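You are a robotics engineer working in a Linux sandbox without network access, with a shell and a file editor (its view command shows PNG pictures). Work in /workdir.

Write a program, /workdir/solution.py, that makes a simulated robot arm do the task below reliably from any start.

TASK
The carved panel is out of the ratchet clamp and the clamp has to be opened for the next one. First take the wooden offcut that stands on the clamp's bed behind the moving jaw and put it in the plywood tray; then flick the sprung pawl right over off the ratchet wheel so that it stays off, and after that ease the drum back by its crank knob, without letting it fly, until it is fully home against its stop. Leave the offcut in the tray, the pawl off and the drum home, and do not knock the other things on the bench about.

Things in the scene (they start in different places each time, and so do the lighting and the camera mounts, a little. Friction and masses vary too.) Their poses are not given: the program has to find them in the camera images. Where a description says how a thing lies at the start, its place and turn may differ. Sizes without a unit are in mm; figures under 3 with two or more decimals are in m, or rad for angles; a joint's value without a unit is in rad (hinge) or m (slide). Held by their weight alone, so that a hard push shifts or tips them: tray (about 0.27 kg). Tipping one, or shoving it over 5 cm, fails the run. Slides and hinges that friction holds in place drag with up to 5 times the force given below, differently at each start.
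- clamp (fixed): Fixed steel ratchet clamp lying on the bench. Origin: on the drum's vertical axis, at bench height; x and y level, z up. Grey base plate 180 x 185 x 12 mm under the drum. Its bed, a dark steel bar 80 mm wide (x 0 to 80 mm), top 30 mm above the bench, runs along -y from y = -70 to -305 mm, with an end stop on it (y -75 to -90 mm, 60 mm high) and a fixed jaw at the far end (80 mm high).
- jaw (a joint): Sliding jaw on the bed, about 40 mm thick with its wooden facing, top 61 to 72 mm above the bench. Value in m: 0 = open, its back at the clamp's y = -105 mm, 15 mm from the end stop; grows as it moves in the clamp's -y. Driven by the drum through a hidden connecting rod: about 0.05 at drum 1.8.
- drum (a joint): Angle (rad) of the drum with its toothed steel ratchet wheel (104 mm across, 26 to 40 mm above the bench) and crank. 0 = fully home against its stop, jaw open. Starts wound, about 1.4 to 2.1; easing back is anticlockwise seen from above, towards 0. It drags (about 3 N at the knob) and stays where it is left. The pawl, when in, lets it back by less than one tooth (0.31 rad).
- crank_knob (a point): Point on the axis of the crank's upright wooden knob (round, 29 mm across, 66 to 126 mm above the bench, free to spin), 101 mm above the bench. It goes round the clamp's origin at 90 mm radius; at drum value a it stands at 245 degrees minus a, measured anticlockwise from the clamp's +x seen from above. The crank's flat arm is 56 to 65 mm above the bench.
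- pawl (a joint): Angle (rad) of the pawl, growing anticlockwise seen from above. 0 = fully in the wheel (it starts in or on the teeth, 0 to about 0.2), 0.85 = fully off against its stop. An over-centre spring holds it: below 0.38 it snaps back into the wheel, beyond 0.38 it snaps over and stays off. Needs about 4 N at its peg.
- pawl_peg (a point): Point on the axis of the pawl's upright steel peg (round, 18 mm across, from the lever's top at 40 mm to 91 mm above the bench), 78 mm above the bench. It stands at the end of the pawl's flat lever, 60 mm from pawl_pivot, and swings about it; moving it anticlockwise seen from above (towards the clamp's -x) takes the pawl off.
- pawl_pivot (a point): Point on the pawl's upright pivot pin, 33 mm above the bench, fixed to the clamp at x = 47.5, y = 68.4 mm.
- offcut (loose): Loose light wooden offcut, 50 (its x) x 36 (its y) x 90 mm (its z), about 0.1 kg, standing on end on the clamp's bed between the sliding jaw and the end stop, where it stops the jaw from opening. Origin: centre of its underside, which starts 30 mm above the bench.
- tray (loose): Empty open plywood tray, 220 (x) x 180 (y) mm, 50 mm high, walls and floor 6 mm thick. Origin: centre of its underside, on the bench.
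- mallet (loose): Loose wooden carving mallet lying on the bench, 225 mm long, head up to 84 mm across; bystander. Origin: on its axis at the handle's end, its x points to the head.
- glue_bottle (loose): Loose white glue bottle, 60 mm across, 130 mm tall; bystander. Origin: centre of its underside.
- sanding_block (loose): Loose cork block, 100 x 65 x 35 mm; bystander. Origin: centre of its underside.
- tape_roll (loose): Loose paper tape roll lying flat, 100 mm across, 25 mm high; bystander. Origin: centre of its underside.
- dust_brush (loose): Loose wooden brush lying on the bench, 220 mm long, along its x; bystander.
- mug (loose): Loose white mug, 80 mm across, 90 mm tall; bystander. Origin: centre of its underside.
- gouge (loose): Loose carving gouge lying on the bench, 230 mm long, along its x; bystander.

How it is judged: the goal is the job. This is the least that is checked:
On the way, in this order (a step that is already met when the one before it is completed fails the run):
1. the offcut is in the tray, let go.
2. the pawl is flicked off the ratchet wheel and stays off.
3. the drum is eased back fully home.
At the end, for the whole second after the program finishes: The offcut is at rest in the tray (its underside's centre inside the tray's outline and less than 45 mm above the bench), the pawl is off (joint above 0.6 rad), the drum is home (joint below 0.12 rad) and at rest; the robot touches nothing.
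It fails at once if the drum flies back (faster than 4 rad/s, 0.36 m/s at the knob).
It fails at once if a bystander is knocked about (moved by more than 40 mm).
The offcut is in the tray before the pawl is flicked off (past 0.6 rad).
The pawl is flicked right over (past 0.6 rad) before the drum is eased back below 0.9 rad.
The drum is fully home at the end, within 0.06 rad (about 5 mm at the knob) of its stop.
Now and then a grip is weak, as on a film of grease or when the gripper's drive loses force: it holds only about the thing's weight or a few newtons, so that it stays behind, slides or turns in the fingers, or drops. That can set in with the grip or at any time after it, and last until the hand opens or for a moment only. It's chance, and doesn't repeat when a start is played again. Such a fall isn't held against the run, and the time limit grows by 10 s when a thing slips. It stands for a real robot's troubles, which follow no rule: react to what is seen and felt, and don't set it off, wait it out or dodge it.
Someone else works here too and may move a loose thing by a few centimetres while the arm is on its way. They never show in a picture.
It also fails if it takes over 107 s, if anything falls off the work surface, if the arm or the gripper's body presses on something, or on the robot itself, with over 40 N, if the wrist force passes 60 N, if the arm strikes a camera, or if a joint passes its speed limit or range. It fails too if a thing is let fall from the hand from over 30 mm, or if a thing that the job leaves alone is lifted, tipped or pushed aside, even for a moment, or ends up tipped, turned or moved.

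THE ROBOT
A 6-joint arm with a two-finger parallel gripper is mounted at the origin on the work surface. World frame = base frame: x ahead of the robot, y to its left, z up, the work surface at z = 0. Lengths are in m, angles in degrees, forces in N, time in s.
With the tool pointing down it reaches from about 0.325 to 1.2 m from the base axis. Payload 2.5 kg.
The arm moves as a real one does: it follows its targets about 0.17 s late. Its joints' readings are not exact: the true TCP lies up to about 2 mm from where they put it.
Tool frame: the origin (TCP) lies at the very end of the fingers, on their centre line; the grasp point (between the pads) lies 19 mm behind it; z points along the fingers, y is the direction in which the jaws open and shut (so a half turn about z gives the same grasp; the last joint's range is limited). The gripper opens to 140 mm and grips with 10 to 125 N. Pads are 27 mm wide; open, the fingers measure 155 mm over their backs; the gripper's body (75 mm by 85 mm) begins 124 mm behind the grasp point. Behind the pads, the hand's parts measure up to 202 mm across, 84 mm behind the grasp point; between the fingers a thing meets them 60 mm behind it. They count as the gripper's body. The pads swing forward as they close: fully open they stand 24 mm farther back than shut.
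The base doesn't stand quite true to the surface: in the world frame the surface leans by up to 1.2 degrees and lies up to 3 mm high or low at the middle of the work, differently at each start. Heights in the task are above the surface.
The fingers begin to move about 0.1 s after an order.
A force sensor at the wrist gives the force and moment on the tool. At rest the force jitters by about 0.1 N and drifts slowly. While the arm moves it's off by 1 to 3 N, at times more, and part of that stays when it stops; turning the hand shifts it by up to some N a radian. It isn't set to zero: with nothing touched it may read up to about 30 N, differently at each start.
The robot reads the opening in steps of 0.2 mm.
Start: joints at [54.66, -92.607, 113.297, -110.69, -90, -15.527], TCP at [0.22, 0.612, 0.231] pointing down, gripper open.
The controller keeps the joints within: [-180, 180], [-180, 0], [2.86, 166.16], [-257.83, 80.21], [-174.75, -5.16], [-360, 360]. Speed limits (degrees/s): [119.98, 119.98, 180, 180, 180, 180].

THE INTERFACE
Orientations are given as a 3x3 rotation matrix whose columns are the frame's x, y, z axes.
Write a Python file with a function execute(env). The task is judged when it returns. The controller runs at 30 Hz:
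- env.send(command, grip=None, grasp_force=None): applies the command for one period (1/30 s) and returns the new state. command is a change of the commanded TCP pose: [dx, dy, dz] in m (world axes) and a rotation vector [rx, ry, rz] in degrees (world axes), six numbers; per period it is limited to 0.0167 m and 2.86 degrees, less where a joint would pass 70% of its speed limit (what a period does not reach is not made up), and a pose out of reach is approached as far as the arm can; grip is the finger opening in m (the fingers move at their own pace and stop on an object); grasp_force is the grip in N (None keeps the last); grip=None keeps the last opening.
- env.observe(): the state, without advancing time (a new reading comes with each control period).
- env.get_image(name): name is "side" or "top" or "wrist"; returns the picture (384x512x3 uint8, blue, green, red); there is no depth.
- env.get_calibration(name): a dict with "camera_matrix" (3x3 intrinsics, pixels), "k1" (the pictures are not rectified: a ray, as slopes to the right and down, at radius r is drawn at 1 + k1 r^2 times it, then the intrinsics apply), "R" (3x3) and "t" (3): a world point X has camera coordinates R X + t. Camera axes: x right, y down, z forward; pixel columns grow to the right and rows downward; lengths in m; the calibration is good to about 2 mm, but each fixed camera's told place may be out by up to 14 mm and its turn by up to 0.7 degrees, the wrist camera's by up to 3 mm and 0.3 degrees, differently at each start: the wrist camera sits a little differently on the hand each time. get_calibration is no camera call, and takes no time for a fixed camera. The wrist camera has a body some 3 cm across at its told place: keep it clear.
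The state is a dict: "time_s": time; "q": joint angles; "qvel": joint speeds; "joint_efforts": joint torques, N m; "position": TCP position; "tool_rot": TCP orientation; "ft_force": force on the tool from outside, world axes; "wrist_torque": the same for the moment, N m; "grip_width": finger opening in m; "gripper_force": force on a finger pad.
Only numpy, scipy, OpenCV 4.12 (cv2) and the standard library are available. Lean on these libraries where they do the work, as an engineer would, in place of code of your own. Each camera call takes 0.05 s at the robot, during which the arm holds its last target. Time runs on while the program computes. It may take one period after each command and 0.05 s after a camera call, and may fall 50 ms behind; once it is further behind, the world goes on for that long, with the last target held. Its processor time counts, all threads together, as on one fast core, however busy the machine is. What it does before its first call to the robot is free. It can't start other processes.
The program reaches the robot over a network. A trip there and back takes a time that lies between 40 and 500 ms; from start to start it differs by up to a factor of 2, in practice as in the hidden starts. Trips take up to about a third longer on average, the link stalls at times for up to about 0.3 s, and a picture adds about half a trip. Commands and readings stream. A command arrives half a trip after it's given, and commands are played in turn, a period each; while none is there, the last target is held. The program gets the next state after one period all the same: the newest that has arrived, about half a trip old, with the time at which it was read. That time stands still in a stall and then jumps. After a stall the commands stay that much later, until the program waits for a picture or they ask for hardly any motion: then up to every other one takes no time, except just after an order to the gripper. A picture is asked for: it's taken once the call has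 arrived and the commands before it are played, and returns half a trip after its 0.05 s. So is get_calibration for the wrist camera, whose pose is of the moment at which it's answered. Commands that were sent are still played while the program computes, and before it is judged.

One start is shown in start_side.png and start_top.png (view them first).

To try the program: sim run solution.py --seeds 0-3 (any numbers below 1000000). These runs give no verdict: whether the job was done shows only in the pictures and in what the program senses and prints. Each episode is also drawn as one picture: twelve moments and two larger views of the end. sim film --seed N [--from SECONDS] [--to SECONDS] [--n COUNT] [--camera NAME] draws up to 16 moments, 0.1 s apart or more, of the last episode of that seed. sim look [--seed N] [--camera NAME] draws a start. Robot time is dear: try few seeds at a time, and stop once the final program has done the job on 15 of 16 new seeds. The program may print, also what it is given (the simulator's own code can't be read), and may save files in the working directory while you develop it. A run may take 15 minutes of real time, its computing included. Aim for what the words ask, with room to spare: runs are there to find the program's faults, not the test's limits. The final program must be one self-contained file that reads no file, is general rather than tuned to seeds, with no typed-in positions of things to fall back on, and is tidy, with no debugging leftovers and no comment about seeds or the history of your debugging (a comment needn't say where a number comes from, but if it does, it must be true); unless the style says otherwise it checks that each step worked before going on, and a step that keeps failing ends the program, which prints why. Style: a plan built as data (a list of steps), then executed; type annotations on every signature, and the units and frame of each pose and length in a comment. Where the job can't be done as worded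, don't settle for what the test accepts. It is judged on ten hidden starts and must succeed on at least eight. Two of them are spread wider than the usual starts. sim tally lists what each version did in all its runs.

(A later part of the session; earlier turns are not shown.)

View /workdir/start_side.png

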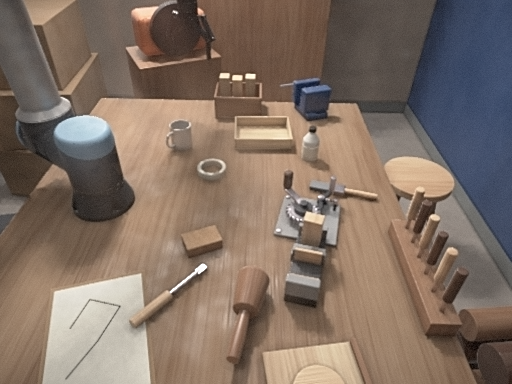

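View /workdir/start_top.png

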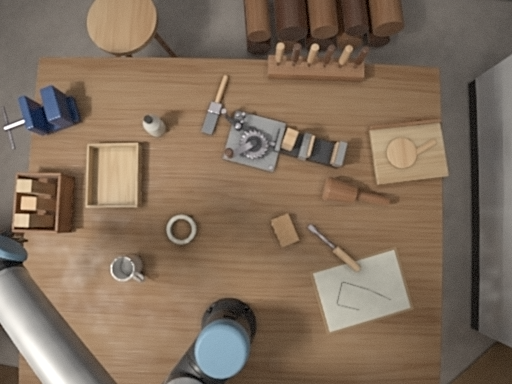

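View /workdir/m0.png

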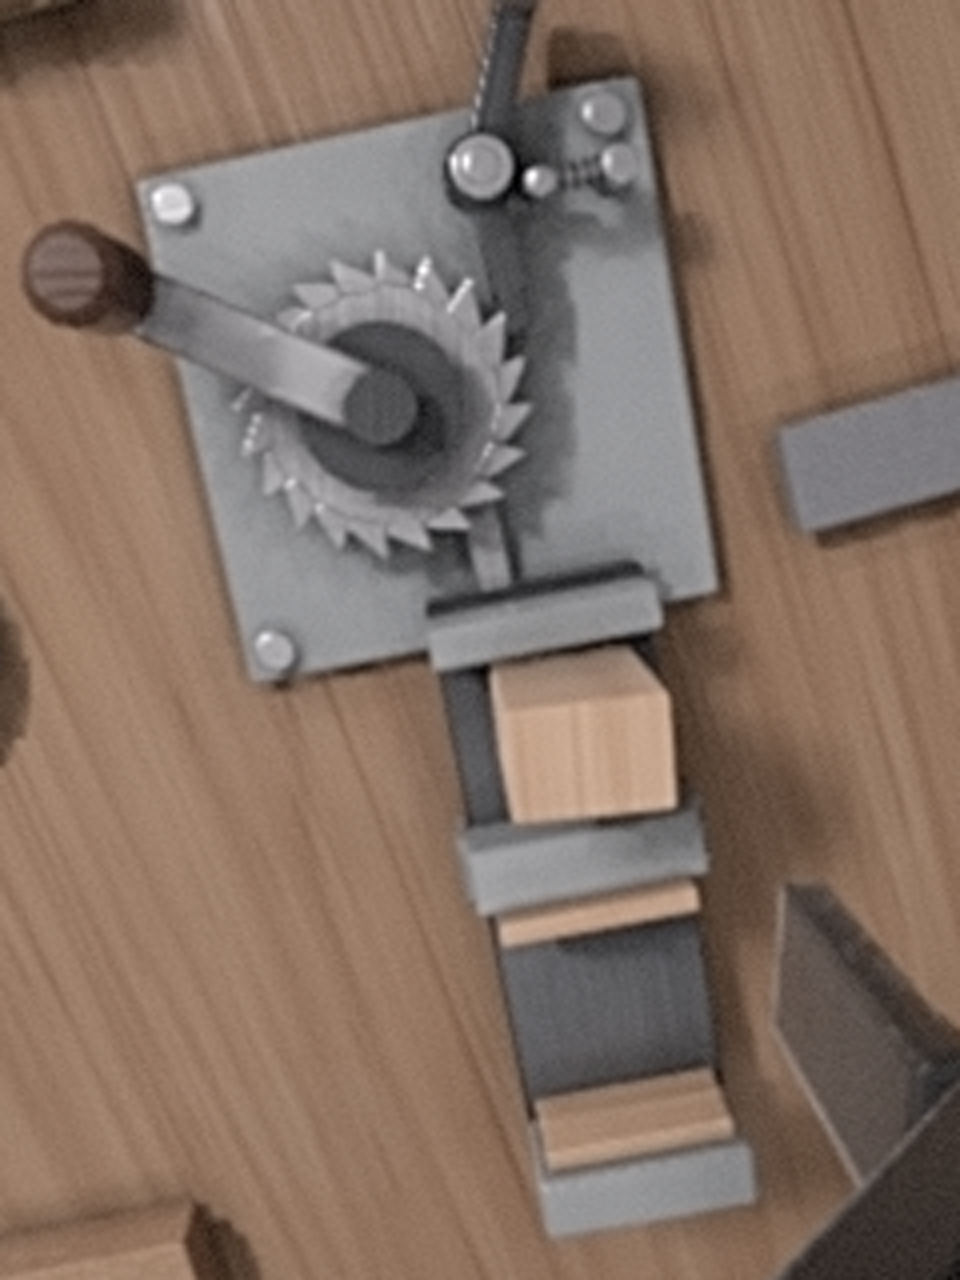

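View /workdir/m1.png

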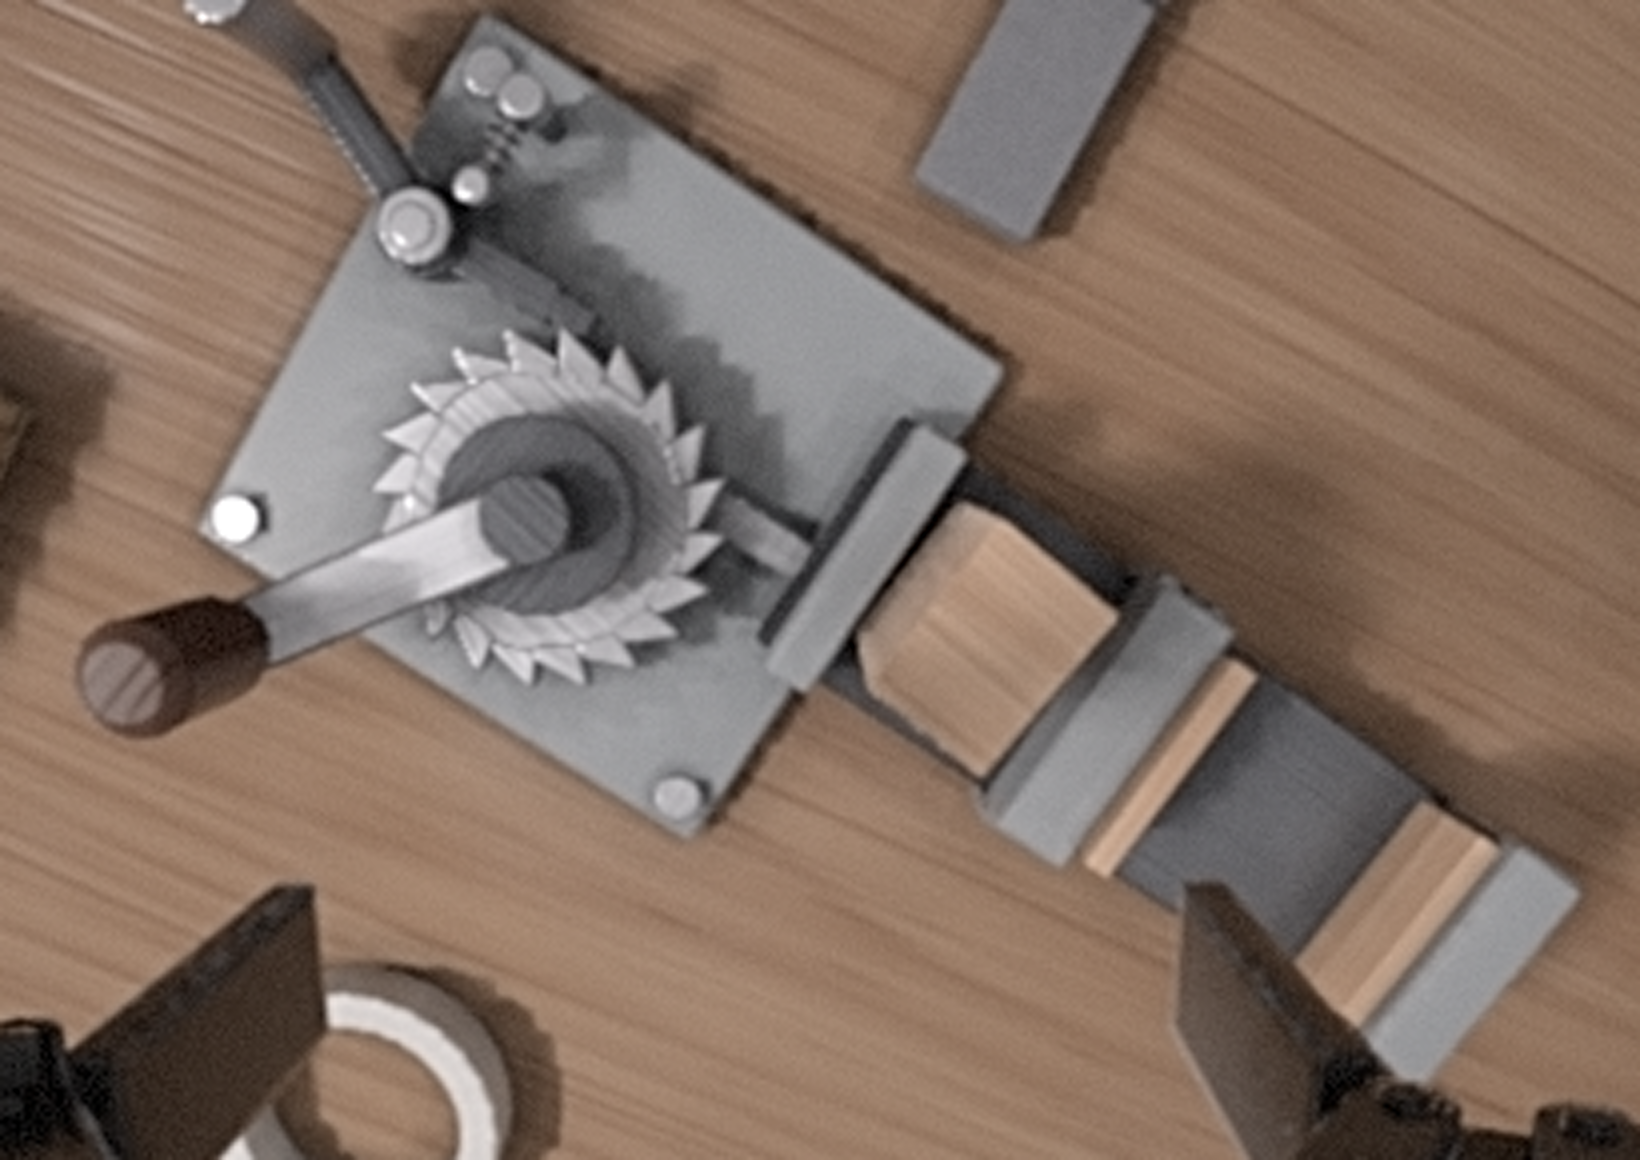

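```bash
cd /workdir; cat > meas.py <<'E'
import cv2,numpy as np,pickle
np.set_printoptions(precision=1,suppress=True)
D=pickle.load(open('data/p0.pkl','rb'))
def bp(i,px,z,off):
    c=D['w'][i][1];K=c['camera_matrix'];u=(np.array(px,float)+.5)/4-.5+off
    n=cv2.undistortPoints(u.reshape(1,1,2),K,np.array([c['k1'],0,0,0])).ravel()
    o=-c['R'].T@c['t'];d=c['R'].T@np.r_[n,1];return (o+d*(z/1000-o[2])/d[2])*1000
A={1:dict(hub=((380,406),67),p1=((137,183),12),p2=((636,76),12),p3=((718,590),12),p4=((250,684),12),piv=((481,166),48),knob=((65,275),126),s1=((428,622),60),s2=((657,574),60),s3=((662,622),60),s4=((436,671),60),f1=((541,1180),80),f2=((750,1143),80),f3=((757,1200),80),f4=((549,1236),80),o1=((505,706),120),o2=((668,690),120),o3=((677,806),120),o4=((513,822),120),wheel=((383,405),40)),
2:dict(hub=((524,518),67),p1=((198,530),12),p2=((486,12),12),p3=((1004,370),12),p4=((688,841),12),piv=((413,226),48),knob=((122,682),126),s1=((766,662),60),s2=((922,424),60),s3=((967,455),60),s4=((802,692),60),f2=((1520,845),80),f3=((1580,890),80),peg=((213,-3),91),o1=((872,690),120),o2=((1005,525),120),o3=((1118,615),120),o4=((985,778),120),wheel=((548,508),40))}
for i,off in((1,(140,0)),(2,(40,0))):
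    P={k:bp(i,*v,off) for k,v in A[i].items()}
    ex=P['p2']-P['p1']+P['p3']-P['p4'];ex/=np.linalg.norm(ex);ey=np.cross([0,0,1],ex)
    print(P['hub'],np.degrees(np.arctan2(ex[1],ex[0])))
    for k in P:print(k,np.array([ex,ey])@(P[k]-P['hub']))
E
python3 meas.py
```

```text
[576.6 137.1  67. ] -8.296064235427773
hub [0. 0.]
p1 [-70.9  95.7]
p2 [109.2  95.6]
p3 [108.5 -89. ]
p4 [-72.5 -89.2]
piv [47.6 69.6]
knob [-75.7  50.8]
s1 [  0.8 -73.1]
s2 [ 80.1 -72.3]
s3 [ 79.1 -88.8]
s4 [  0.1 -90.2]
f1 [   0.9 -279. ]
f2 [  78.3 -279.7]
f3 [  77.7 -304. ]
f4 [  -0.4 -303. ]
o1 [ 20.6 -94.4]
o2 [ 69.4 -99.3]
o3 [  66.4 -135.4]
o4 [  16.3 -130.5]
wheel [-0.  1.]
[574.2 139.1  67. ] -8.468226349748534
hub [0. 0.]
p1 [-70.6  95.5]
p2 [110.2  95.6]
p3 [109.4 -89.6]
p4 [-70.7 -89.5]
piv [48.  70.2]
knob [-75.2  51.7]
s1 [  2.  -76.4]
s2 [ 80.2 -75.9]
s3 [ 80.2 -90.8]
s4 [  0.4 -89.5]
f2 [  79.9 -279.8]
f3 [  79.7 -303.9]
peg [ 69.6 124.4]
o1 [ 20.7 -98.2]
o2 [  69.6 -102.1]
o3 [  67.5 -136.1]
o4 [  17.9 -132.8]
wheel [1.4 0.2]
```

```bash
cd /workdir; for s in $(seq 6 29); do sim look --seed $s --camera top; done | tail -1; python3 -c "
import cv2,numpy as np,pickle
D=pickle.load(open('data/p0.pkl','rb'))
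for im,c,s in D['w']:
  R=c['R'];t=c['t'];T=s['tool_rot'];p=s['position'];print(T.T@(-R.T@t-p),(T.T@R.T)[:,2])
im=[cv2.imread(f'pics/look_{i}.png')[40:330] for i in range(9,33)]
cv2.imwrite('m.png',np.vstack([np.hstack(im[4*i:4*i+4]) for i in range(6)]))"
```

View /workdir/m.png

```text
picture: /workdir/pics/look_32.png
[ 0.08040768  0.0161433  -0.22386434] [-2.40807253e-01  8.90960840e-04  9.70572549e-01]
[ 0.0804091   0.01613434 -0.22384728] [-2.40805879e-01  8.47815115e-04  9.70572929e-01]
[ 0.08040732  0.01614651 -0.22383655] [-2.40833539e-01  8.19015572e-04  9.70566090e-01]
```

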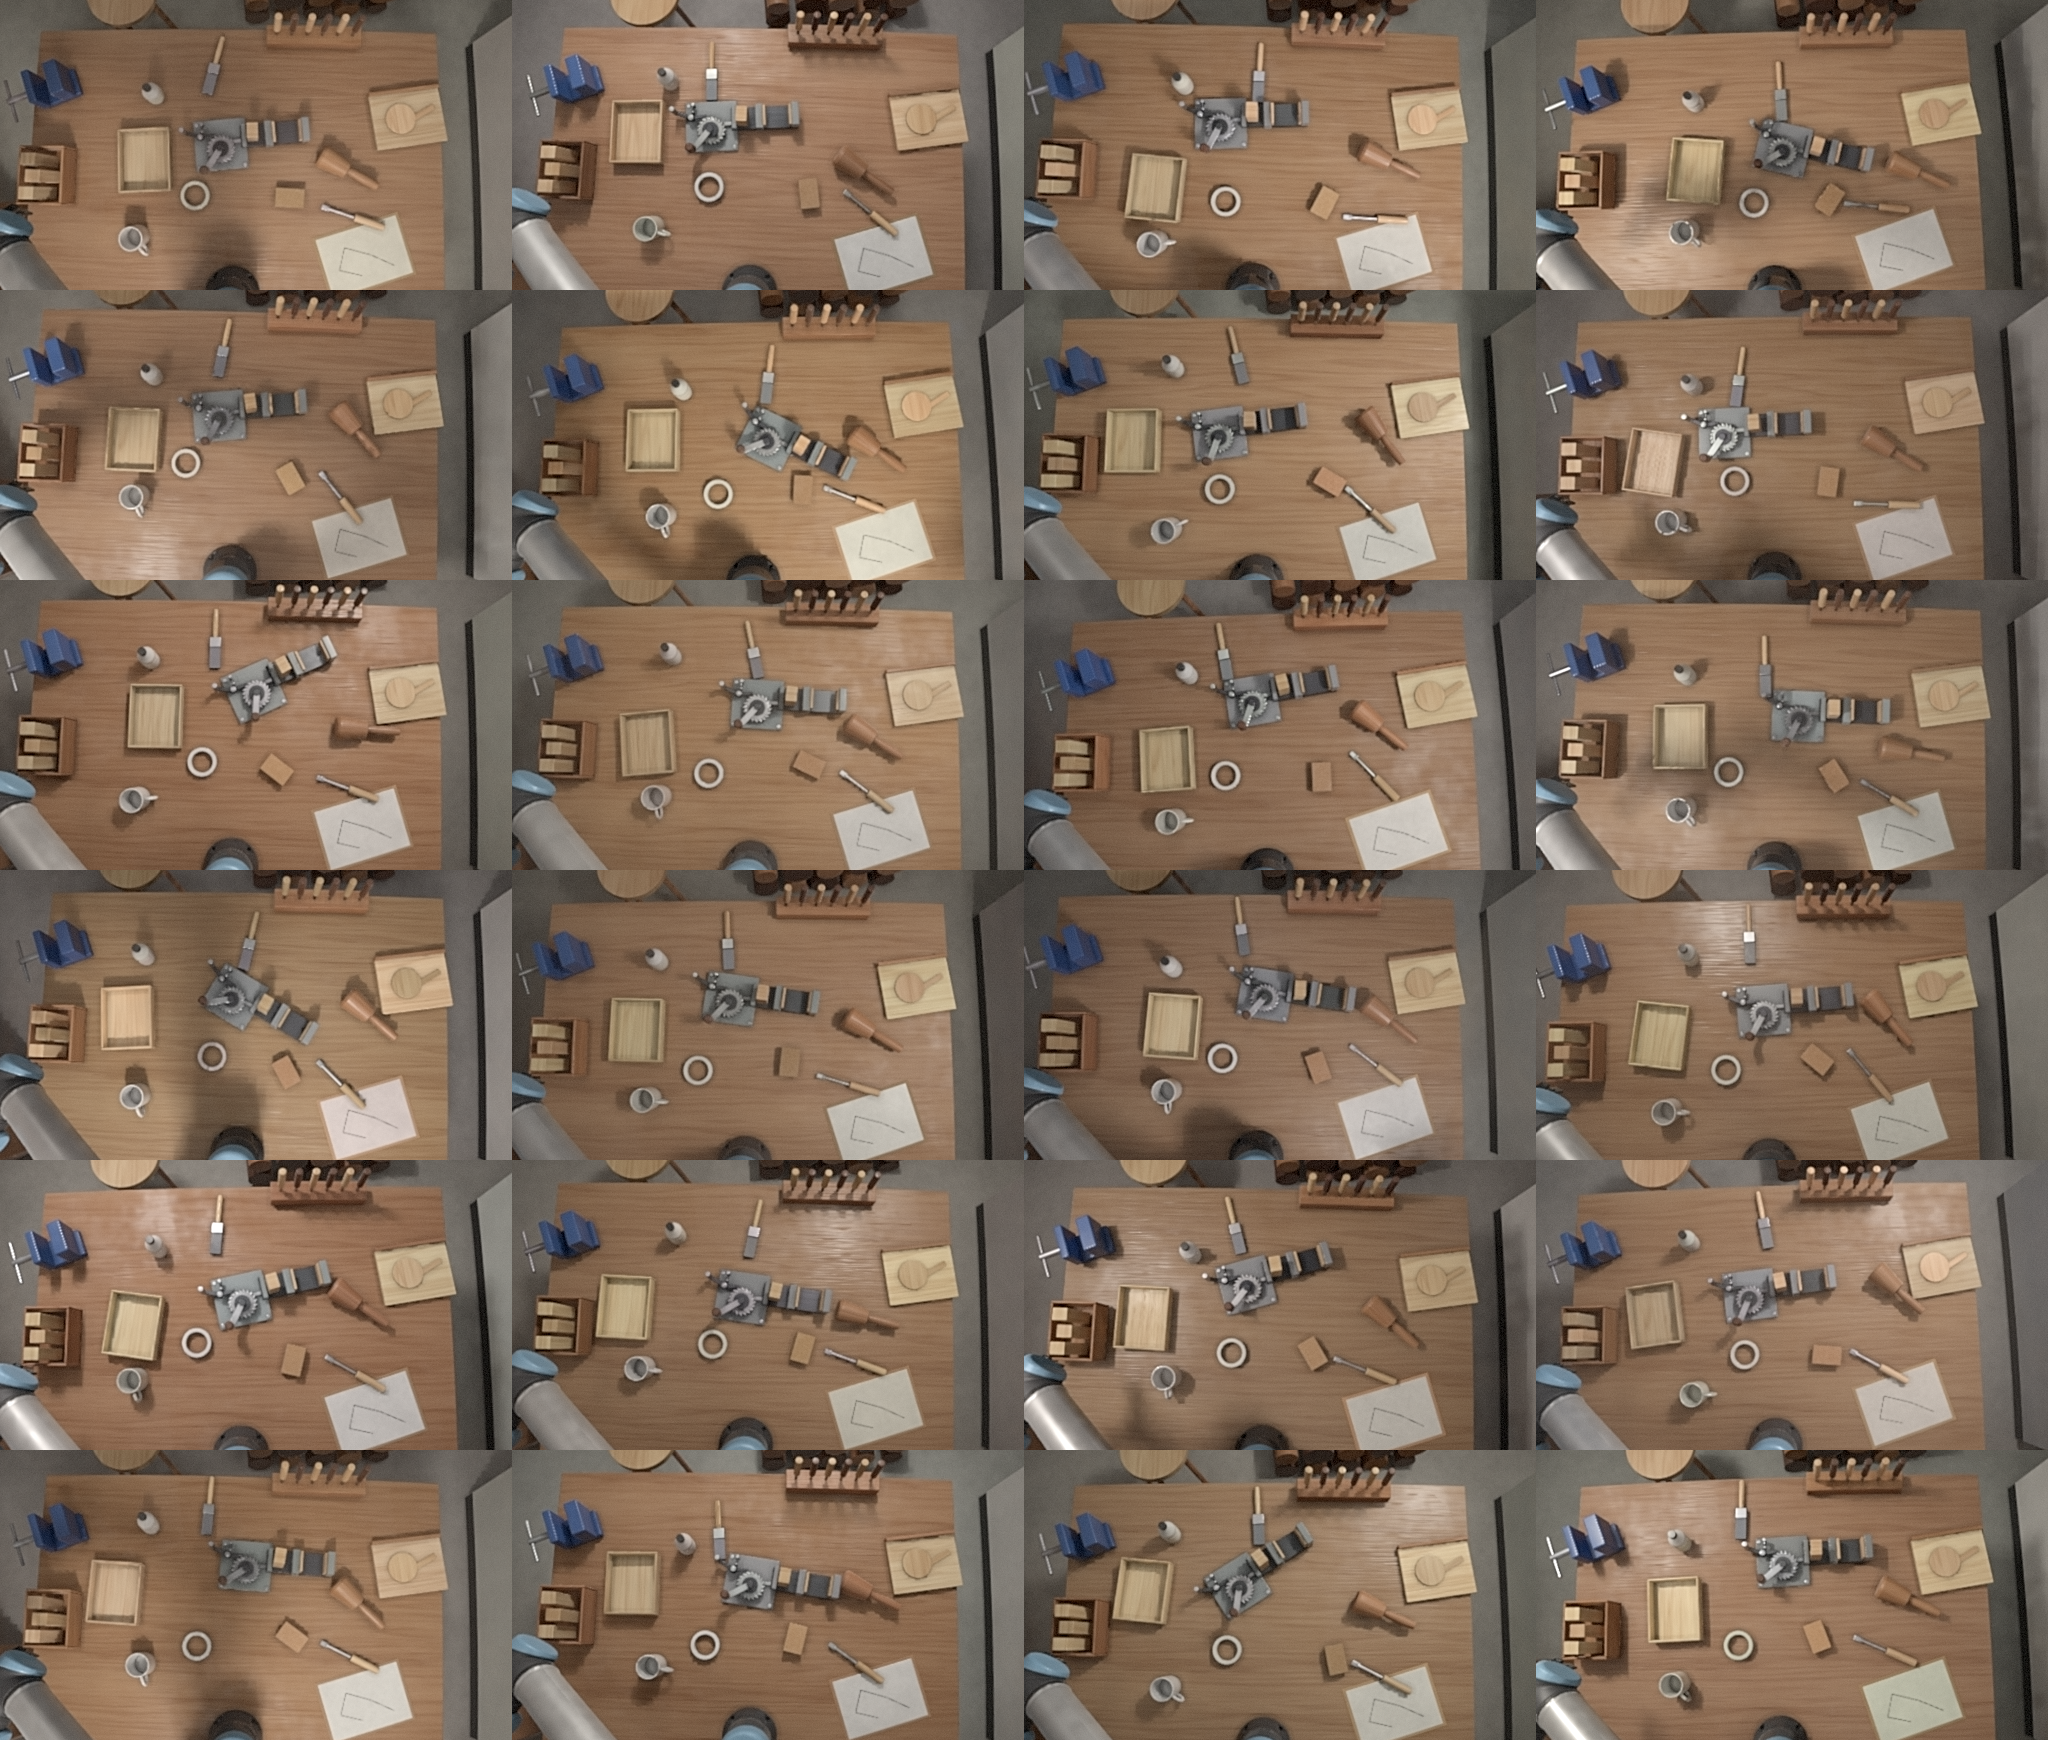

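```bash
cd /workdir; cat > p1.py <<'E'
"""Open a ratchet clamp: offcut into the tray, pawl off, drum eased home.

Lengths are in m, angles in rad and forces in N. A Pose is a 4x4 transform from a thing's own
frame to the world (robot base) frame, unless its comment names another frame.
Things are found by fitting their known edges to the pictures: roughly in the top camera, then
closely in the wrist camera.
"""
from __future__ import annotations

from dataclasses import dataclass, field
from typing import Any, Callable, Iterable, Sequence

import cv2
import numpy as np
from scipy.optimize import least_squares
from scipy.spatial.transform import Rotation

Array = np.ndarray
Pose = np.ndarray
Edges = np.ndarray  # N x 2 x 3: a point on an edge (m) and the edge's direction there
Model = Callable[[Array], Edges]  # eye position -> edges in sight, both in the thing's frame

# The clamp: m and rad, clamp frame. A box is its lowest and its highest corner.
PLATE = np.array([[-0.070, -0.090, 0.0], [0.110, 0.095, 0.012]])
BED = np.array([[0.0, -0.305, 0.0], [0.080, -0.070, 0.030]])
END_STOP = np.array([[0.0, -0.090, 0.030], [0.080, -0.075, 0.060]])
FIXED_JAW = np.array([[0.0, -0.305, 0.030], [0.080, -0.280, 0.080]])
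OFFCUT_BAY = np.array([0.040, -0.120, 0.030])  # on the bed, between end stop and jaw
CRANK_RADIUS, CRANK_HOME = 0.090, np.radians(245.0)  # the knob stands at CRANK_HOME - drum
CRANK_TOP, CRANK_WIDTH = 0.065, 0.020
KNOB_RADIUS, KNOB_TOP = 0.0145, 0.126
PAWL_PIVOT = np.array([0.0475, 0.0684, 0.0])
PAWL_LENGTH, PAWL_IN = 0.060, np.radians(68.0)  # the peg stands at PAWL_IN + pawl from the pivot
LEVER_TOP, LEVER_WIDTH = 0.040, 0.012
PEG_RADIUS, PEG_TOP = 0.009, 0.091

# The loose things: m, along their own x, y, z.
OFFCUT = np.array([0.050, 0.036, 0.090])
TRAY, TRAY_WALL = np.array([0.220, 0.180, 0.050]), 0.006

# The hand: m, tool frame.
PAD_WIDTH, PAD_THICKNESS, PAD_LENGTH, FULLY_OPEN = 0.027, 0.0075, 0.065, 0.140


class StepFailed(Exception):
    """A step did not do what it should have; the text says why."""


# ---------------------------------------------------------------------------- geometry

def pose(position: Sequence[float] = (0.0, 0.0, 0.0), yaw: float = 0.0) -> Pose:
    """A level frame at a position (m), turned by yaw (rad) about z."""
    return twist(np.r_[position, 0.0, 0.0, yaw])


def twist(change: Array) -> Pose:
    """The transform for a shift (m) followed in the vector by a rotation vector (rad)."""
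    result = np.eye(4)
    result[:3, :3] = Rotation.from_rotvec(change[3:]).as_matrix()
    result[:3, 3] = change[:3]
    return result


def apply(frame: Pose, points: Any) -> Array:
    """Points (m) given in a frame, expressed in that frame's parent."""
    return np.asarray(points) @ frame[:3, :3].T + frame[:3, 3]


def yaw_of(frame: Pose) -> float:
    """Heading (rad) of a frame's x axis."""
    return float(np.arctan2(frame[1, 0], frame[0, 0]))


def wrap(angle: float, period: float = 2 * np.pi) -> float:
    """The angle (rad) nearest zero that differs by whole periods."""
    return (angle + period / 2) % period - period / 2


def corners(box: Array) -> Array:
    """The eight corners (m) of a box, in the box's frame."""
    return np.stack(np.meshgrid(*box.T), axis=-1).reshape(-1, 3)


def line_edges(start: Any, end: Any, spacing: float) -> Edges:
    """Samples, spacing (m) apart, of the straight edge between two points (m)."""
    span = np.subtract(end, start)
    count = max(2, round(float(np.linalg.norm(span)) / spacing))
    points = start + np.outer((np.arange(count) + 0.5) / count, span)
    return np.stack([points, np.tile(span / np.linalg.norm(span), (count, 1))], axis=1)


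def box_edges(box: Array, eye: Array, spacing: float, top_only: bool = False) -> Edges:
    """The edges of a box that can be seen from eye (m, the box's frame)."""
    facing = np.array([eye < box[0], eye > box[1]])
    edges = []
    for along, a, b in ((0, 1, 2), (1, 0, 2), (2, 0, 1)):
        for i, j in ((0, 0), (0, 1), (1, 0), (1, 1)):
            if (b == 2 and j == 1) if top_only else (facing[i, a] or facing[j, b]):
                ends = box.copy()
                ends[:, a], ends[:, b] = box[i, a], box[j, b]
                edges.append(line_edges(ends[0], ends[1], spacing))
    return np.concatenate(edges)


def post_edges(x: float, radius: float, bottom: float, top: float, eye: Array) -> Edges:
    """Outline from eye of an upright round post on the x axis (all m, the lever's frame)."""
    turn = np.linspace(0, 2 * np.pi, 24, endpoint=False)
    radial = np.c_[np.cos(turn), np.sin(turn), 0 * turn]
    rim = np.stack([[x, 0, top] + radius * radial, np.cross([0, 0, 1], radial)], axis=1)
    side = np.cross([0, 0, 1], eye - [x, 0, 0])
    side *= radius / np.linalg.norm(side)
    flanks = [line_edges([x, 0, bottom] + s, [x, 0, top] + s, 0.008) for s in (side, -side)]
    return np.concatenate([rim] + flanks)


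def bar_edges(start: float, end: float, width: float, height: float) -> Edges:
    """The two top edges of a flat bar along x (all m, the lever's frame)."""
    return np.concatenate([line_edges([start, y, height], [end, y, height], 0.003)
                           for y in (-width / 2, width / 2)])


def clamp_model(eye: Array) -> Edges:
    """The clamp's fixed outline, without the stretches that the bed and the jaws hide."""
    plate = box_edges(PLATE, eye, 0.006, top_only=True)
    x, y = plate[:, 0, 0], plate[:, 0, 1]
    plate = plate[(y > BED[1, 1]) | (x < BED[0, 0] - 0.008) | (x > BED[1, 0] + 0.008)]
    return np.concatenate([plate] + [box_edges(b, eye, 0.004, top_only=True)
                                     for b in (END_STOP, FIXED_JAW)])


def crank_model(eye: Array) -> Edges:
    """Crank arm and knob; frame on the drum's axis at bench height, x towards the knob."""
    return np.concatenate([bar_edges(0.018, 0.072, CRANK_WIDTH, CRANK_TOP),
                           post_edges(CRANK_RADIUS, KNOB_RADIUS, 0.080, KNOB_TOP - 0.006, eye)])


def pawl_model(eye: Array) -> Edges:
    """Pawl lever and peg; frame on the pivot at bench height, x towards the peg."""
    return np.concatenate([bar_edges(0.016, 0.050, LEVER_WIDTH, LEVER_TOP),
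                           post_edges(PAWL_LENGTH, PEG_RADIUS, 0.045, PEG_TOP, eye)])


def tray_model(eye: Array) -> Edges:
    """Outer and inner edge of the tray's rim, in the tray's frame."""
    outer = np.array([[-0.5, -0.5, 0.0], [0.5, 0.5, 1.0]]) * TRAY
    inner = outer + TRAY_WALL * np.array([[1, 1, 0], [-1, -1, 0]])
    return np.concatenate([box_edges(b, eye, 0.008, top_only=True) for b in (outer, inner)])


def block_model(size: Array) -> Model:
    """A block of the given size (m), with its frame at its centre."""
    return lambda eye: box_edges(np.array([-size, size]) / 2, eye, 0.004)


def crank_frame(clamp: Pose, drum: float) -> Pose:
    """Pose of the crank at a drum angle (rad)."""
    return clamp @ pose(yaw=CRANK_HOME - drum)


def pawl_frame(clamp: Pose, pawl: float) -> Pose:
    """Pose of the pawl's lever at a pawl angle (rad)."""
    return clamp @ pose(PAWL_PIVOT, PAWL_IN + pawl)


# ---------------------------------------------------------------------------- vision

EDGE_CONTRAST = 0.04  # change of the colour features per pixel that counts as half an edge


class View:
    """A picture with its camera. Its colour features are brightness, warmth and greenness."""

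    def __init__(self, image: Array, lens: dict, camera: Pose) -> None:
        self.matrix, self.k1 = np.asarray(lens["camera_matrix"]), float(lens["k1"])
        self.camera = camera
        smooth = cv2.GaussianBlur(image.astype(np.float32), (0, 0), 0.7)
        mix = np.float32([[0.3, 0.4, 0.3], [-1.2, 0.0, 1.2], [-1.0, 2.0, -1.0]])
        self.features = cv2.transform(np.log(smooth + 25), mix)
        self.clear = np.ones(image.shape[:2], np.float32)  # 0 where the hand hides the scene

    def project(self, points: Array, camera: Pose | None = None) -> Array:
        """Pixels of world points (m)."""
        local = apply(np.linalg.inv(self.camera if camera is None else camera), points)
        slope = np.clip(local[..., :2] / np.maximum(local[..., 2:], 1e-3), -1.2, 1.2)
        slope = slope * (1 + self.k1 * np.sum(slope ** 2, axis=-1, keepdims=True))
        return slope * np.diag(self.matrix)[:2] + self.matrix[:2, 2]

    def hide(self, points: Array) -> None:
        """Ignore what lies behind the convex hull of world points (m)."""
        hull = cv2.convexHull(self.project(points).round().astype(np.int32))
        cv2.fillConvexPoly(self.clear, hull, 0)

    def sample(self, pixels: Array) -> tuple[Array, Array]:
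        """The features at a 2-D array of pixels, and whether each shows the scene."""
        where = pixels.astype(np.float32)
        return (cv2.remap(self.features, where, None, cv2.INTER_LINEAR, None, cv2.BORDER_REPLICATE),
                cv2.remap(self.clear, where, None, cv2.INTER_LINEAR) > 0.99)

    def rectify(self, plane: Pose, reach: float, cell: float) -> tuple[Array, Array]:
        """sample() on a square grid in a frame's xy plane, out to reach (m) in cells (m)."""
        axis = np.arange(-round(reach / cell), round(reach / cell) + 1) * cell
        x, y = np.meshgrid(axis, axis)
        return self.sample(self.project(apply(plane, np.dstack([x, y, 0 * x]))))

    def cross_edges(self, model: Model, frame: Pose, reach: int) -> tuple[Array, ...]:
        """Look across a model's edges, reach pixels either way in half-pixel steps.

        Returns, for the samples in sight: their points (m, the model's frame), pixels and
        normals in the picture, and the contrast along each normal.
        """
        edges = model(apply(np.linalg.inv(frame), self.camera[:3, 3]))
        pixels = self.project(apply(frame, edges[:, 0]))
        along = self.project(apply(frame, edges[:, 0] + 1e-3 * edges[:, 1])) - pixels
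        normals = along[:, ::-1] * [1, -1] / (np.linalg.norm(along, axis=1, keepdims=True) + 1e-9)
        steps = np.arange(-2 * reach - 1, 2 * reach + 2) / 2
        colour, clear = self.sample(pixels[:, None] + steps[:, None] * normals[:, None])
        contrast = np.linalg.norm(colour[:, 2:] - colour[:, :-2], axis=2)
        seen = clear.all(axis=1)
        return edges[seen, 0], pixels[seen], normals[seen], contrast[seen]


def support(views: Sequence[View], model: Model, frame: Pose) -> float:
    """How well the pictures bear out a model's edges at a pose, from 0 to 1."""
    contrast = np.concatenate([v.cross_edges(model, frame, 0)[3][:, 0] for v in views])
    return float(np.sum(contrast / (contrast + EDGE_CONTRAST)) / max(len(contrast), 20))


def fit(views: Sequence[View], model: Model, guess: Pose, spread: Sequence[float],
        mount_spread: Sequence[float] | None = None) -> tuple[Pose, Pose]:
    """Pull a model's edges onto the pictures' edges.

    spread is the doubt in the guess (m and rad, the model's frame). With mount_spread (camera
    frame) the wrist camera's seat on the hand is fitted too.
    Returns the pose and the camera's correction (camera frame).
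    """
    scale = np.r_[spread, np.zeros(6) if mount_spread is None else mount_spread]

    def unpack(x: Array) -> tuple[Pose, Pose]:
        change = np.pad(x, (0, 12 - len(x))) * scale
        return guess @ twist(change[:6]), twist(change[6:])

    def misfit(x: Array) -> Array:
        frame, mount = unpack(x)
        gaps = np.concatenate([
            weight * np.sum((v.project(apply(frame, points), v.camera @ mount) - found) * normals, 1)
            for v, (points, found, normals, weight) in zip(views, matches)])
        return np.r_[np.arcsinh(gaps / 0.4) * 0.4, x]

    x = np.zeros(6 if mount_spread is None else 12)
    for reach in (5, 3, 2, 2):
        frame, mount = unpack(x)
        steps = np.arange(-2 * reach, 2 * reach + 1) / 2
        matches = []
        for view in views:
            told = view.camera
            view.camera = told @ mount
            points, pixels, normals, contrast = view.cross_edges(model, frame, reach)
            view.camera = told
            peak = np.argmax(contrast * np.exp(-0.5 * (steps / reach) ** 2), axis=1)
            near = contrast ** 2 * (np.abs(steps - steps[peak, None]) <= 1)
            offset = near @ steps / (near.sum(axis=1) + 1e-12)
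            height = contrast[np.arange(len(peak)), peak]
            matches.append((points, pixels + offset[:, None] * normals, normals,
                            height / (height + EDGE_CONTRAST)))
        x = least_squares(misfit, x, method="lm", ftol=1e-3).x
    return unpack(x)


def turned(grid: Array, yaw: float) -> Array:
    """A square grid resampled on axes turned by yaw (rad) about its centre."""
    middle = (len(grid) - 1) / 2
    warp = cv2.getRotationMatrix2D((middle, middle), np.degrees(yaw), 1.0)
    return cv2.warpAffine(grid, warp, grid.shape[1::-1])


def best_place(score: Callable[[float], Array], yaws: Iterable[float], plane: Pose, reach: float,
               cell: float) -> list[tuple[float, Pose]]:
    """For each yaw (rad) the peak of its score grid within reach (m), as a pose; best first."""
    found = []
    for yaw in yaws:
        grid = score(yaw)
        axis = (np.arange(len(grid)) - (len(grid) - 1) / 2) * cell
        within = (axis ** 2 + axis[:, None] ** 2 <= reach ** 2).astype(np.uint8)
        _, peak, _, (i, j) = cv2.minMaxLoc(grid, within)
        found.append((peak, plane @ pose(yaw=yaw) @ pose((axis[i], axis[j], 0.0))))
    return sorted(found, key=lambda item: -item[0])


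def find_rectangle(views: Sequence[View], plane: Pose, size: Array, reach: float, cell: float,
                   yaws: Iterable[float]) -> list[tuple[float, Pose]]:
    """Scored poses of a rectangle (m) in a frame's xy plane, within reach (m) of its origin."""
    span = reach + np.hypot(size[0], size[1]) / 2 + 3 * cell
    slopes = []
    for view in views:
        colour, clear = view.rectify(plane, span, cell)
        dx, dy = (cv2.Sobel(colour, cv2.CV_32F, *d, scale=0.125) for d in ((1, 0), (0, 1)))
        clear = cv2.erode(np.float32(clear), np.ones((3, 3)))
        xx, xy, yy = (np.sum(p, axis=2) for p in (dx * dx, dx * dy, dy * dy))
        energy = np.sqrt(xx + yy) + 1e-6
        strength = clear * energy / (energy + EDGE_CONTRAST)
        # Edge strength with the edge's direction as a doubled angle, so that views can be summed.
        slopes.append(np.dstack([strength * (xx - yy) / energy ** 2,
                                 strength * 2 * xy / energy ** 2, clear]))
    total = np.mean(slopes, axis=0)
    nx, ny = (max(1, round(s / cell)) for s in size[:2])

    def score(yaw: float) -> Array:
        grid = turned(total, yaw)
        across_x = grid[..., 0] * np.cos(2 * yaw) + grid[..., 1] * np.sin(2 * yaw)
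        product = np.ones_like(across_x)
        for sign, window, shift in ((1, (1, ny | 1), (size[0], 0)), (-1, (nx | 1, 1), (0, size[1]))):
            side = cv2.blur(np.float32(np.maximum(sign * across_x, 0)), window)
            side = (side + 0.01) / (cv2.blur(grid[..., 2].copy(), window) + 0.1)
            for way in (0.5 / cell, -0.5 / cell):
                warp = np.float32([[1, 0, way * shift[0]], [0, 1, way * shift[1]]])
                product *= cv2.warpAffine(side, warp, side.shape)
        return product ** 0.25

    return best_place(score, yaws, plane, reach, cell)


def find_clamp(view: View, around: Pose, reach: float, cell: float,
               yaws: Iterable[float]) -> tuple[float, Pose]:
    """Score and rough pose of the clamp, a grey shape on the warm bench, within reach (m)."""
    lift = pose((0.0, 0.0, 0.020))  # m: between the tops of plate and bed
    half = round(0.340 / cell)
    shape = np.zeros((2 * half + 1, 2 * half + 1), np.float32)
    for box in (PLATE, BED):
        cv2.rectangle(shape, *(np.round(box[:, :2] / cell).astype(int) + half).tolist(), 1, -1)
    halo = cv2.dilate(shape, np.ones((2 * round(0.025 / cell) + 1,) * 2)) - shape
    template = halo / halo.sum() - shape / shape.sum()
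    colour, clear = view.rectify(around @ lift, reach + half * cell, cell)
    warmth = colour[..., 1]
    bench = np.percentile(warmth[clear], 70)
    warmth = np.float32(np.where(clear, np.clip(warmth / bench, 0.15, 0.75), 0.45) / 0.6)
    score, place = best_place(lambda yaw: cv2.matchTemplate(turned(warmth, yaw), template, cv2.TM_CCORR),
                              yaws, around @ lift, reach, cell)[0]
    return score, place @ np.linalg.inv(lift)


def find_angle(views: Sequence[View], model: Model, frame: Callable[[float], Pose], low: float,
               high: float) -> tuple[float, float]:
    """Score and angle (rad) of a lever that turns between low and high."""
    _, rough = max((support(views, model, frame(a)), a) for a in np.arange(low, high, 0.025))
    return max((support(views, model, frame(a)), a) for a in rough + np.linspace(-0.025, 0.025, 11))


def hand_hulls(opening: float) -> list[Array]:
    """Convex pieces (m, tool frame) that cover the hand at an opening (m)."""
    back = 0.024 * (opening / FULLY_OPEN) ** 2
    hulls = [corners(np.array([[-0.045, -0.050, -0.200], [0.040, 0.050, -0.138]]))]
    for side in (-1, 1):
        inner = opening / 2 - 0.004
        pad = np.array([[-0.017, inner, -back - PAD_LENGTH], [0.017, inner + 0.017, 0.004 - back]])
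        knuckle = np.array([[-0.022, inner, -back - 0.085], [0.022, inner + 0.045, -back - 0.045]])
        root = np.array([[-0.022, 0.0, -0.160], [0.022, 0.075, -0.145]])
        hulls += [corners(pad) * [1, side, 1], np.r_[corners(knuckle), corners(root)] * [1, side, 1]]
    return hulls

E
cat > t1.py <<'E'
from p1 import *
import pickle,time
np.set_printoptions(precision=4,suppress=True)
D=pickle.load(open('data/p0.pkl','rb'))
def cam(c):
    T=np.eye(4);T[:3,:3]=c['R'];T[:3,3]=c['t'];return np.linalg.inv(T)
def draw(im,v,model,fr,k=1,col=(0,255,0)):
    e=model(apply(np.linalg.inv(fr),v.camera[:3,3]))
    for p in v.project(apply(fr,e[:,0])): cv2.circle(im,tuple(np.round(((p+.5)*k-.5)*8).astype(int)),6 if k>1 else 1,col,-1,cv2.LINE_AA,3)
if __name__=='__main__':
  out=[]
  for i in list(range(1,7))+list(range(9,33)):
    im=cv2.imread(f'pics/look_{i}.png');v=View(im,D['top'][1],cam(D['top'][1]))
    t=time.process_time()
    s,c=find_clamp(v,pose((0.6,0,0)),0.45,0.008,np.radians(np.arange(0,360,5)))
    t1=time.process_time()
    r=find_rectangle([v],pose((0.55,0,.05)),TRAY,0.65,0.005,np.radians(np.arange(0,180,3)))
    t2=time.process_time()
    o=[x for x in r if np.linalg.norm(x[1][:3,3]-r[0][1][:3,3])>.06][0]
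    print(i,round(s,2),c[:2,3],round(np.degrees(yaw_of(c))),'tray',round(r[0][0],2),r[0][1][:2,3],round(np.degrees(yaw_of(r[0][1]))),'other',round(o[0],2),o[1][:2,3],round(t1-t,2),round(t2-t1,2))
E
python3 t1.py
```

```text
1 0.73 [0.5921 0.1395] -10 tray 0.58 [0.453  0.4102] 171 other 0.47 [-0.0596  0.0305] 0.04 0.41
2 0.73 [0.5986 0.0079] 10 tray 0.71 [0.465 0.28 ] 0 other 0.49 [0.4  0.63] 0.04 0.44
3 0.68 [ 0.5931 -0.105 ] 5 tray 0.67 [0.4152 0.2957] 174 other 0.47 [-0.0543  0.0334] 0.04 0.41
4 0.7 [ 0.5519 -0.0925] 5 tray 0.62 [0.61  0.325] 0 other 0.55 [0.455 0.605] 0.04 0.42
5 0.69 [ 0.5843 -0.0738] 20 tray 0.61 [0.585 0.31 ] 0 other 0.55 [0.42 0.62] 0.04 0.42
6 0.73 [0.5512 0.0846] -5 tray 0.68 [0.507  0.3432] 3 other 0.5 [0.565 0.11 ] 0.05 0.42
9 0.73 [0.5002 0.0395] 5 tray 0.64 [0.465 0.31 ] 0 other 0.44 [0.5137 0.0231] 0.04 0.42
10 0.72 [0.576 0.12 ] 0 tray 0.68 [0.57 0.38] 0 other 0.59 [0.4426 0.6265] 0.04 0.4
11 0.73 [0.584 0.128] 0 tray 0.69 [0.3712 0.3556] 174 other 0.47 [0.585 0.105] 0.04 0.42
12 0.68 [ 0.4964 -0.0468] -15 tray 0.59 [0.4333 0.2565] 177 other 0.54 [0.405 0.63 ] 0.04 0.42
13 0.71 [0.5639 0.045 ] 5 tray 0.6 [0.5031 0.3479] 177 other 0.48 [0.4567 0.6433] 0.04 0.42
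14 0.7 [ 0.484  -0.0783] -25 tray 0.7 [0.5  0.32] 0 other 0.55 [0.4   0.615] 0.04 0.41
15 0.74 [0.5041 0.1293] 10 tray 0.68 [0.505 0.44 ] 0 other 0.45 [0.5236 0.1078] 0.04 0.41
16 0.7 [0.512 0.16 ] 0 tray 0.65 [0.4275 0.4092] 171 other 0.52 [0.425 0.635] 0.04 0.43
17 0.73 [ 0.6227 -0.0865] 25 tray 0.68 [0.545 0.27 ] 0 other 0.49 [-0.0355  0.0373] 0.04 0.44
18 0.71 [ 0.5799 -0.0464] -5 tray 0.6 [0.4592 0.3374] 6 other 0.54 [0.45 0.62] 0.04 0.44
19 0.71 [0.5893 0.0144] 10 tray 0.65 [0.4017 0.3112] 6 other 0.51 [0.4  0.61] 0.04 0.44
20 0.66 [ 0.528 -0.104] 0 tray 0.64 [0.48 0.3 ] 0 other 0.53 [0.445 0.63 ] 0.04 0.43
21 0.73 [0.5574 0.0061] -30 tray 0.7 [0.51 0.37] 0 other 0.54 [0.455 0.62 ] 0.04 0.43
22 0.69 [0.5484 0.0527] -5 tray 0.65 [0.47  0.385] 0 other 0.42 [0.5654 0.033 ] 0.04 0.43
23 0.72 [ 0.5708 -0.0273] -10 tray 0.69 [0.4806 0.299 ] 177 other 0.47 [-0.0448  0.0303] 0.04 0.41
24 0.73 [0.5182 0.0169] 5 tray 0.66 [0.4439 0.3782] 174 other 0.4 [ 0.96 -0.23] 0.04 0.43
25 0.75 [ 0.5254 -0.0375] 10 tray 0.65 [0.4485 0.3502] 171 other 0.56 [0.425 0.635] 0.04 0.41
26 0.74 [0.5291 0.0125] -10 tray 0.64 [0.5171 0.4223] 177 other 0.59 [0.46 0.63] 0.04 0.41
27 0.69 [0.5742 0.0345] 15 tray 0.61 [0.4764 0.3999] 174 other 0.53 [0.44  0.635] 0.04 0.42
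28 0.71 [0.5379 0.0668] 5 tray 0.59 [0.4878 0.4007] 6 other 0.5 [0.425 0.625] 0.04 0.42
29 0.74 [ 0.6038 -0.0485] -5 tray 0.64 [0.5282 0.4145] 174 other 0.57 [0.4402 0.6299] 0.04 0.42
30 0.74 [ 0.5472 -0.0232] -10 tray 0.66 [0.565 0.4  ] 0 other 0.55 [0.465 0.625] 0.04 0.42
31 0.7 [0.5345 0.0518] 35 tray 0.64 [0.5366 0.3986] 174 other 0.56 [0.42  0.615] 0.04 0.41
32 0.71 [ 0.6129 -0.0551] 5 tray 0.63 [0.4626 0.3309] 3 other 0.54 [0.405 0.615] 0.04 0.41
```

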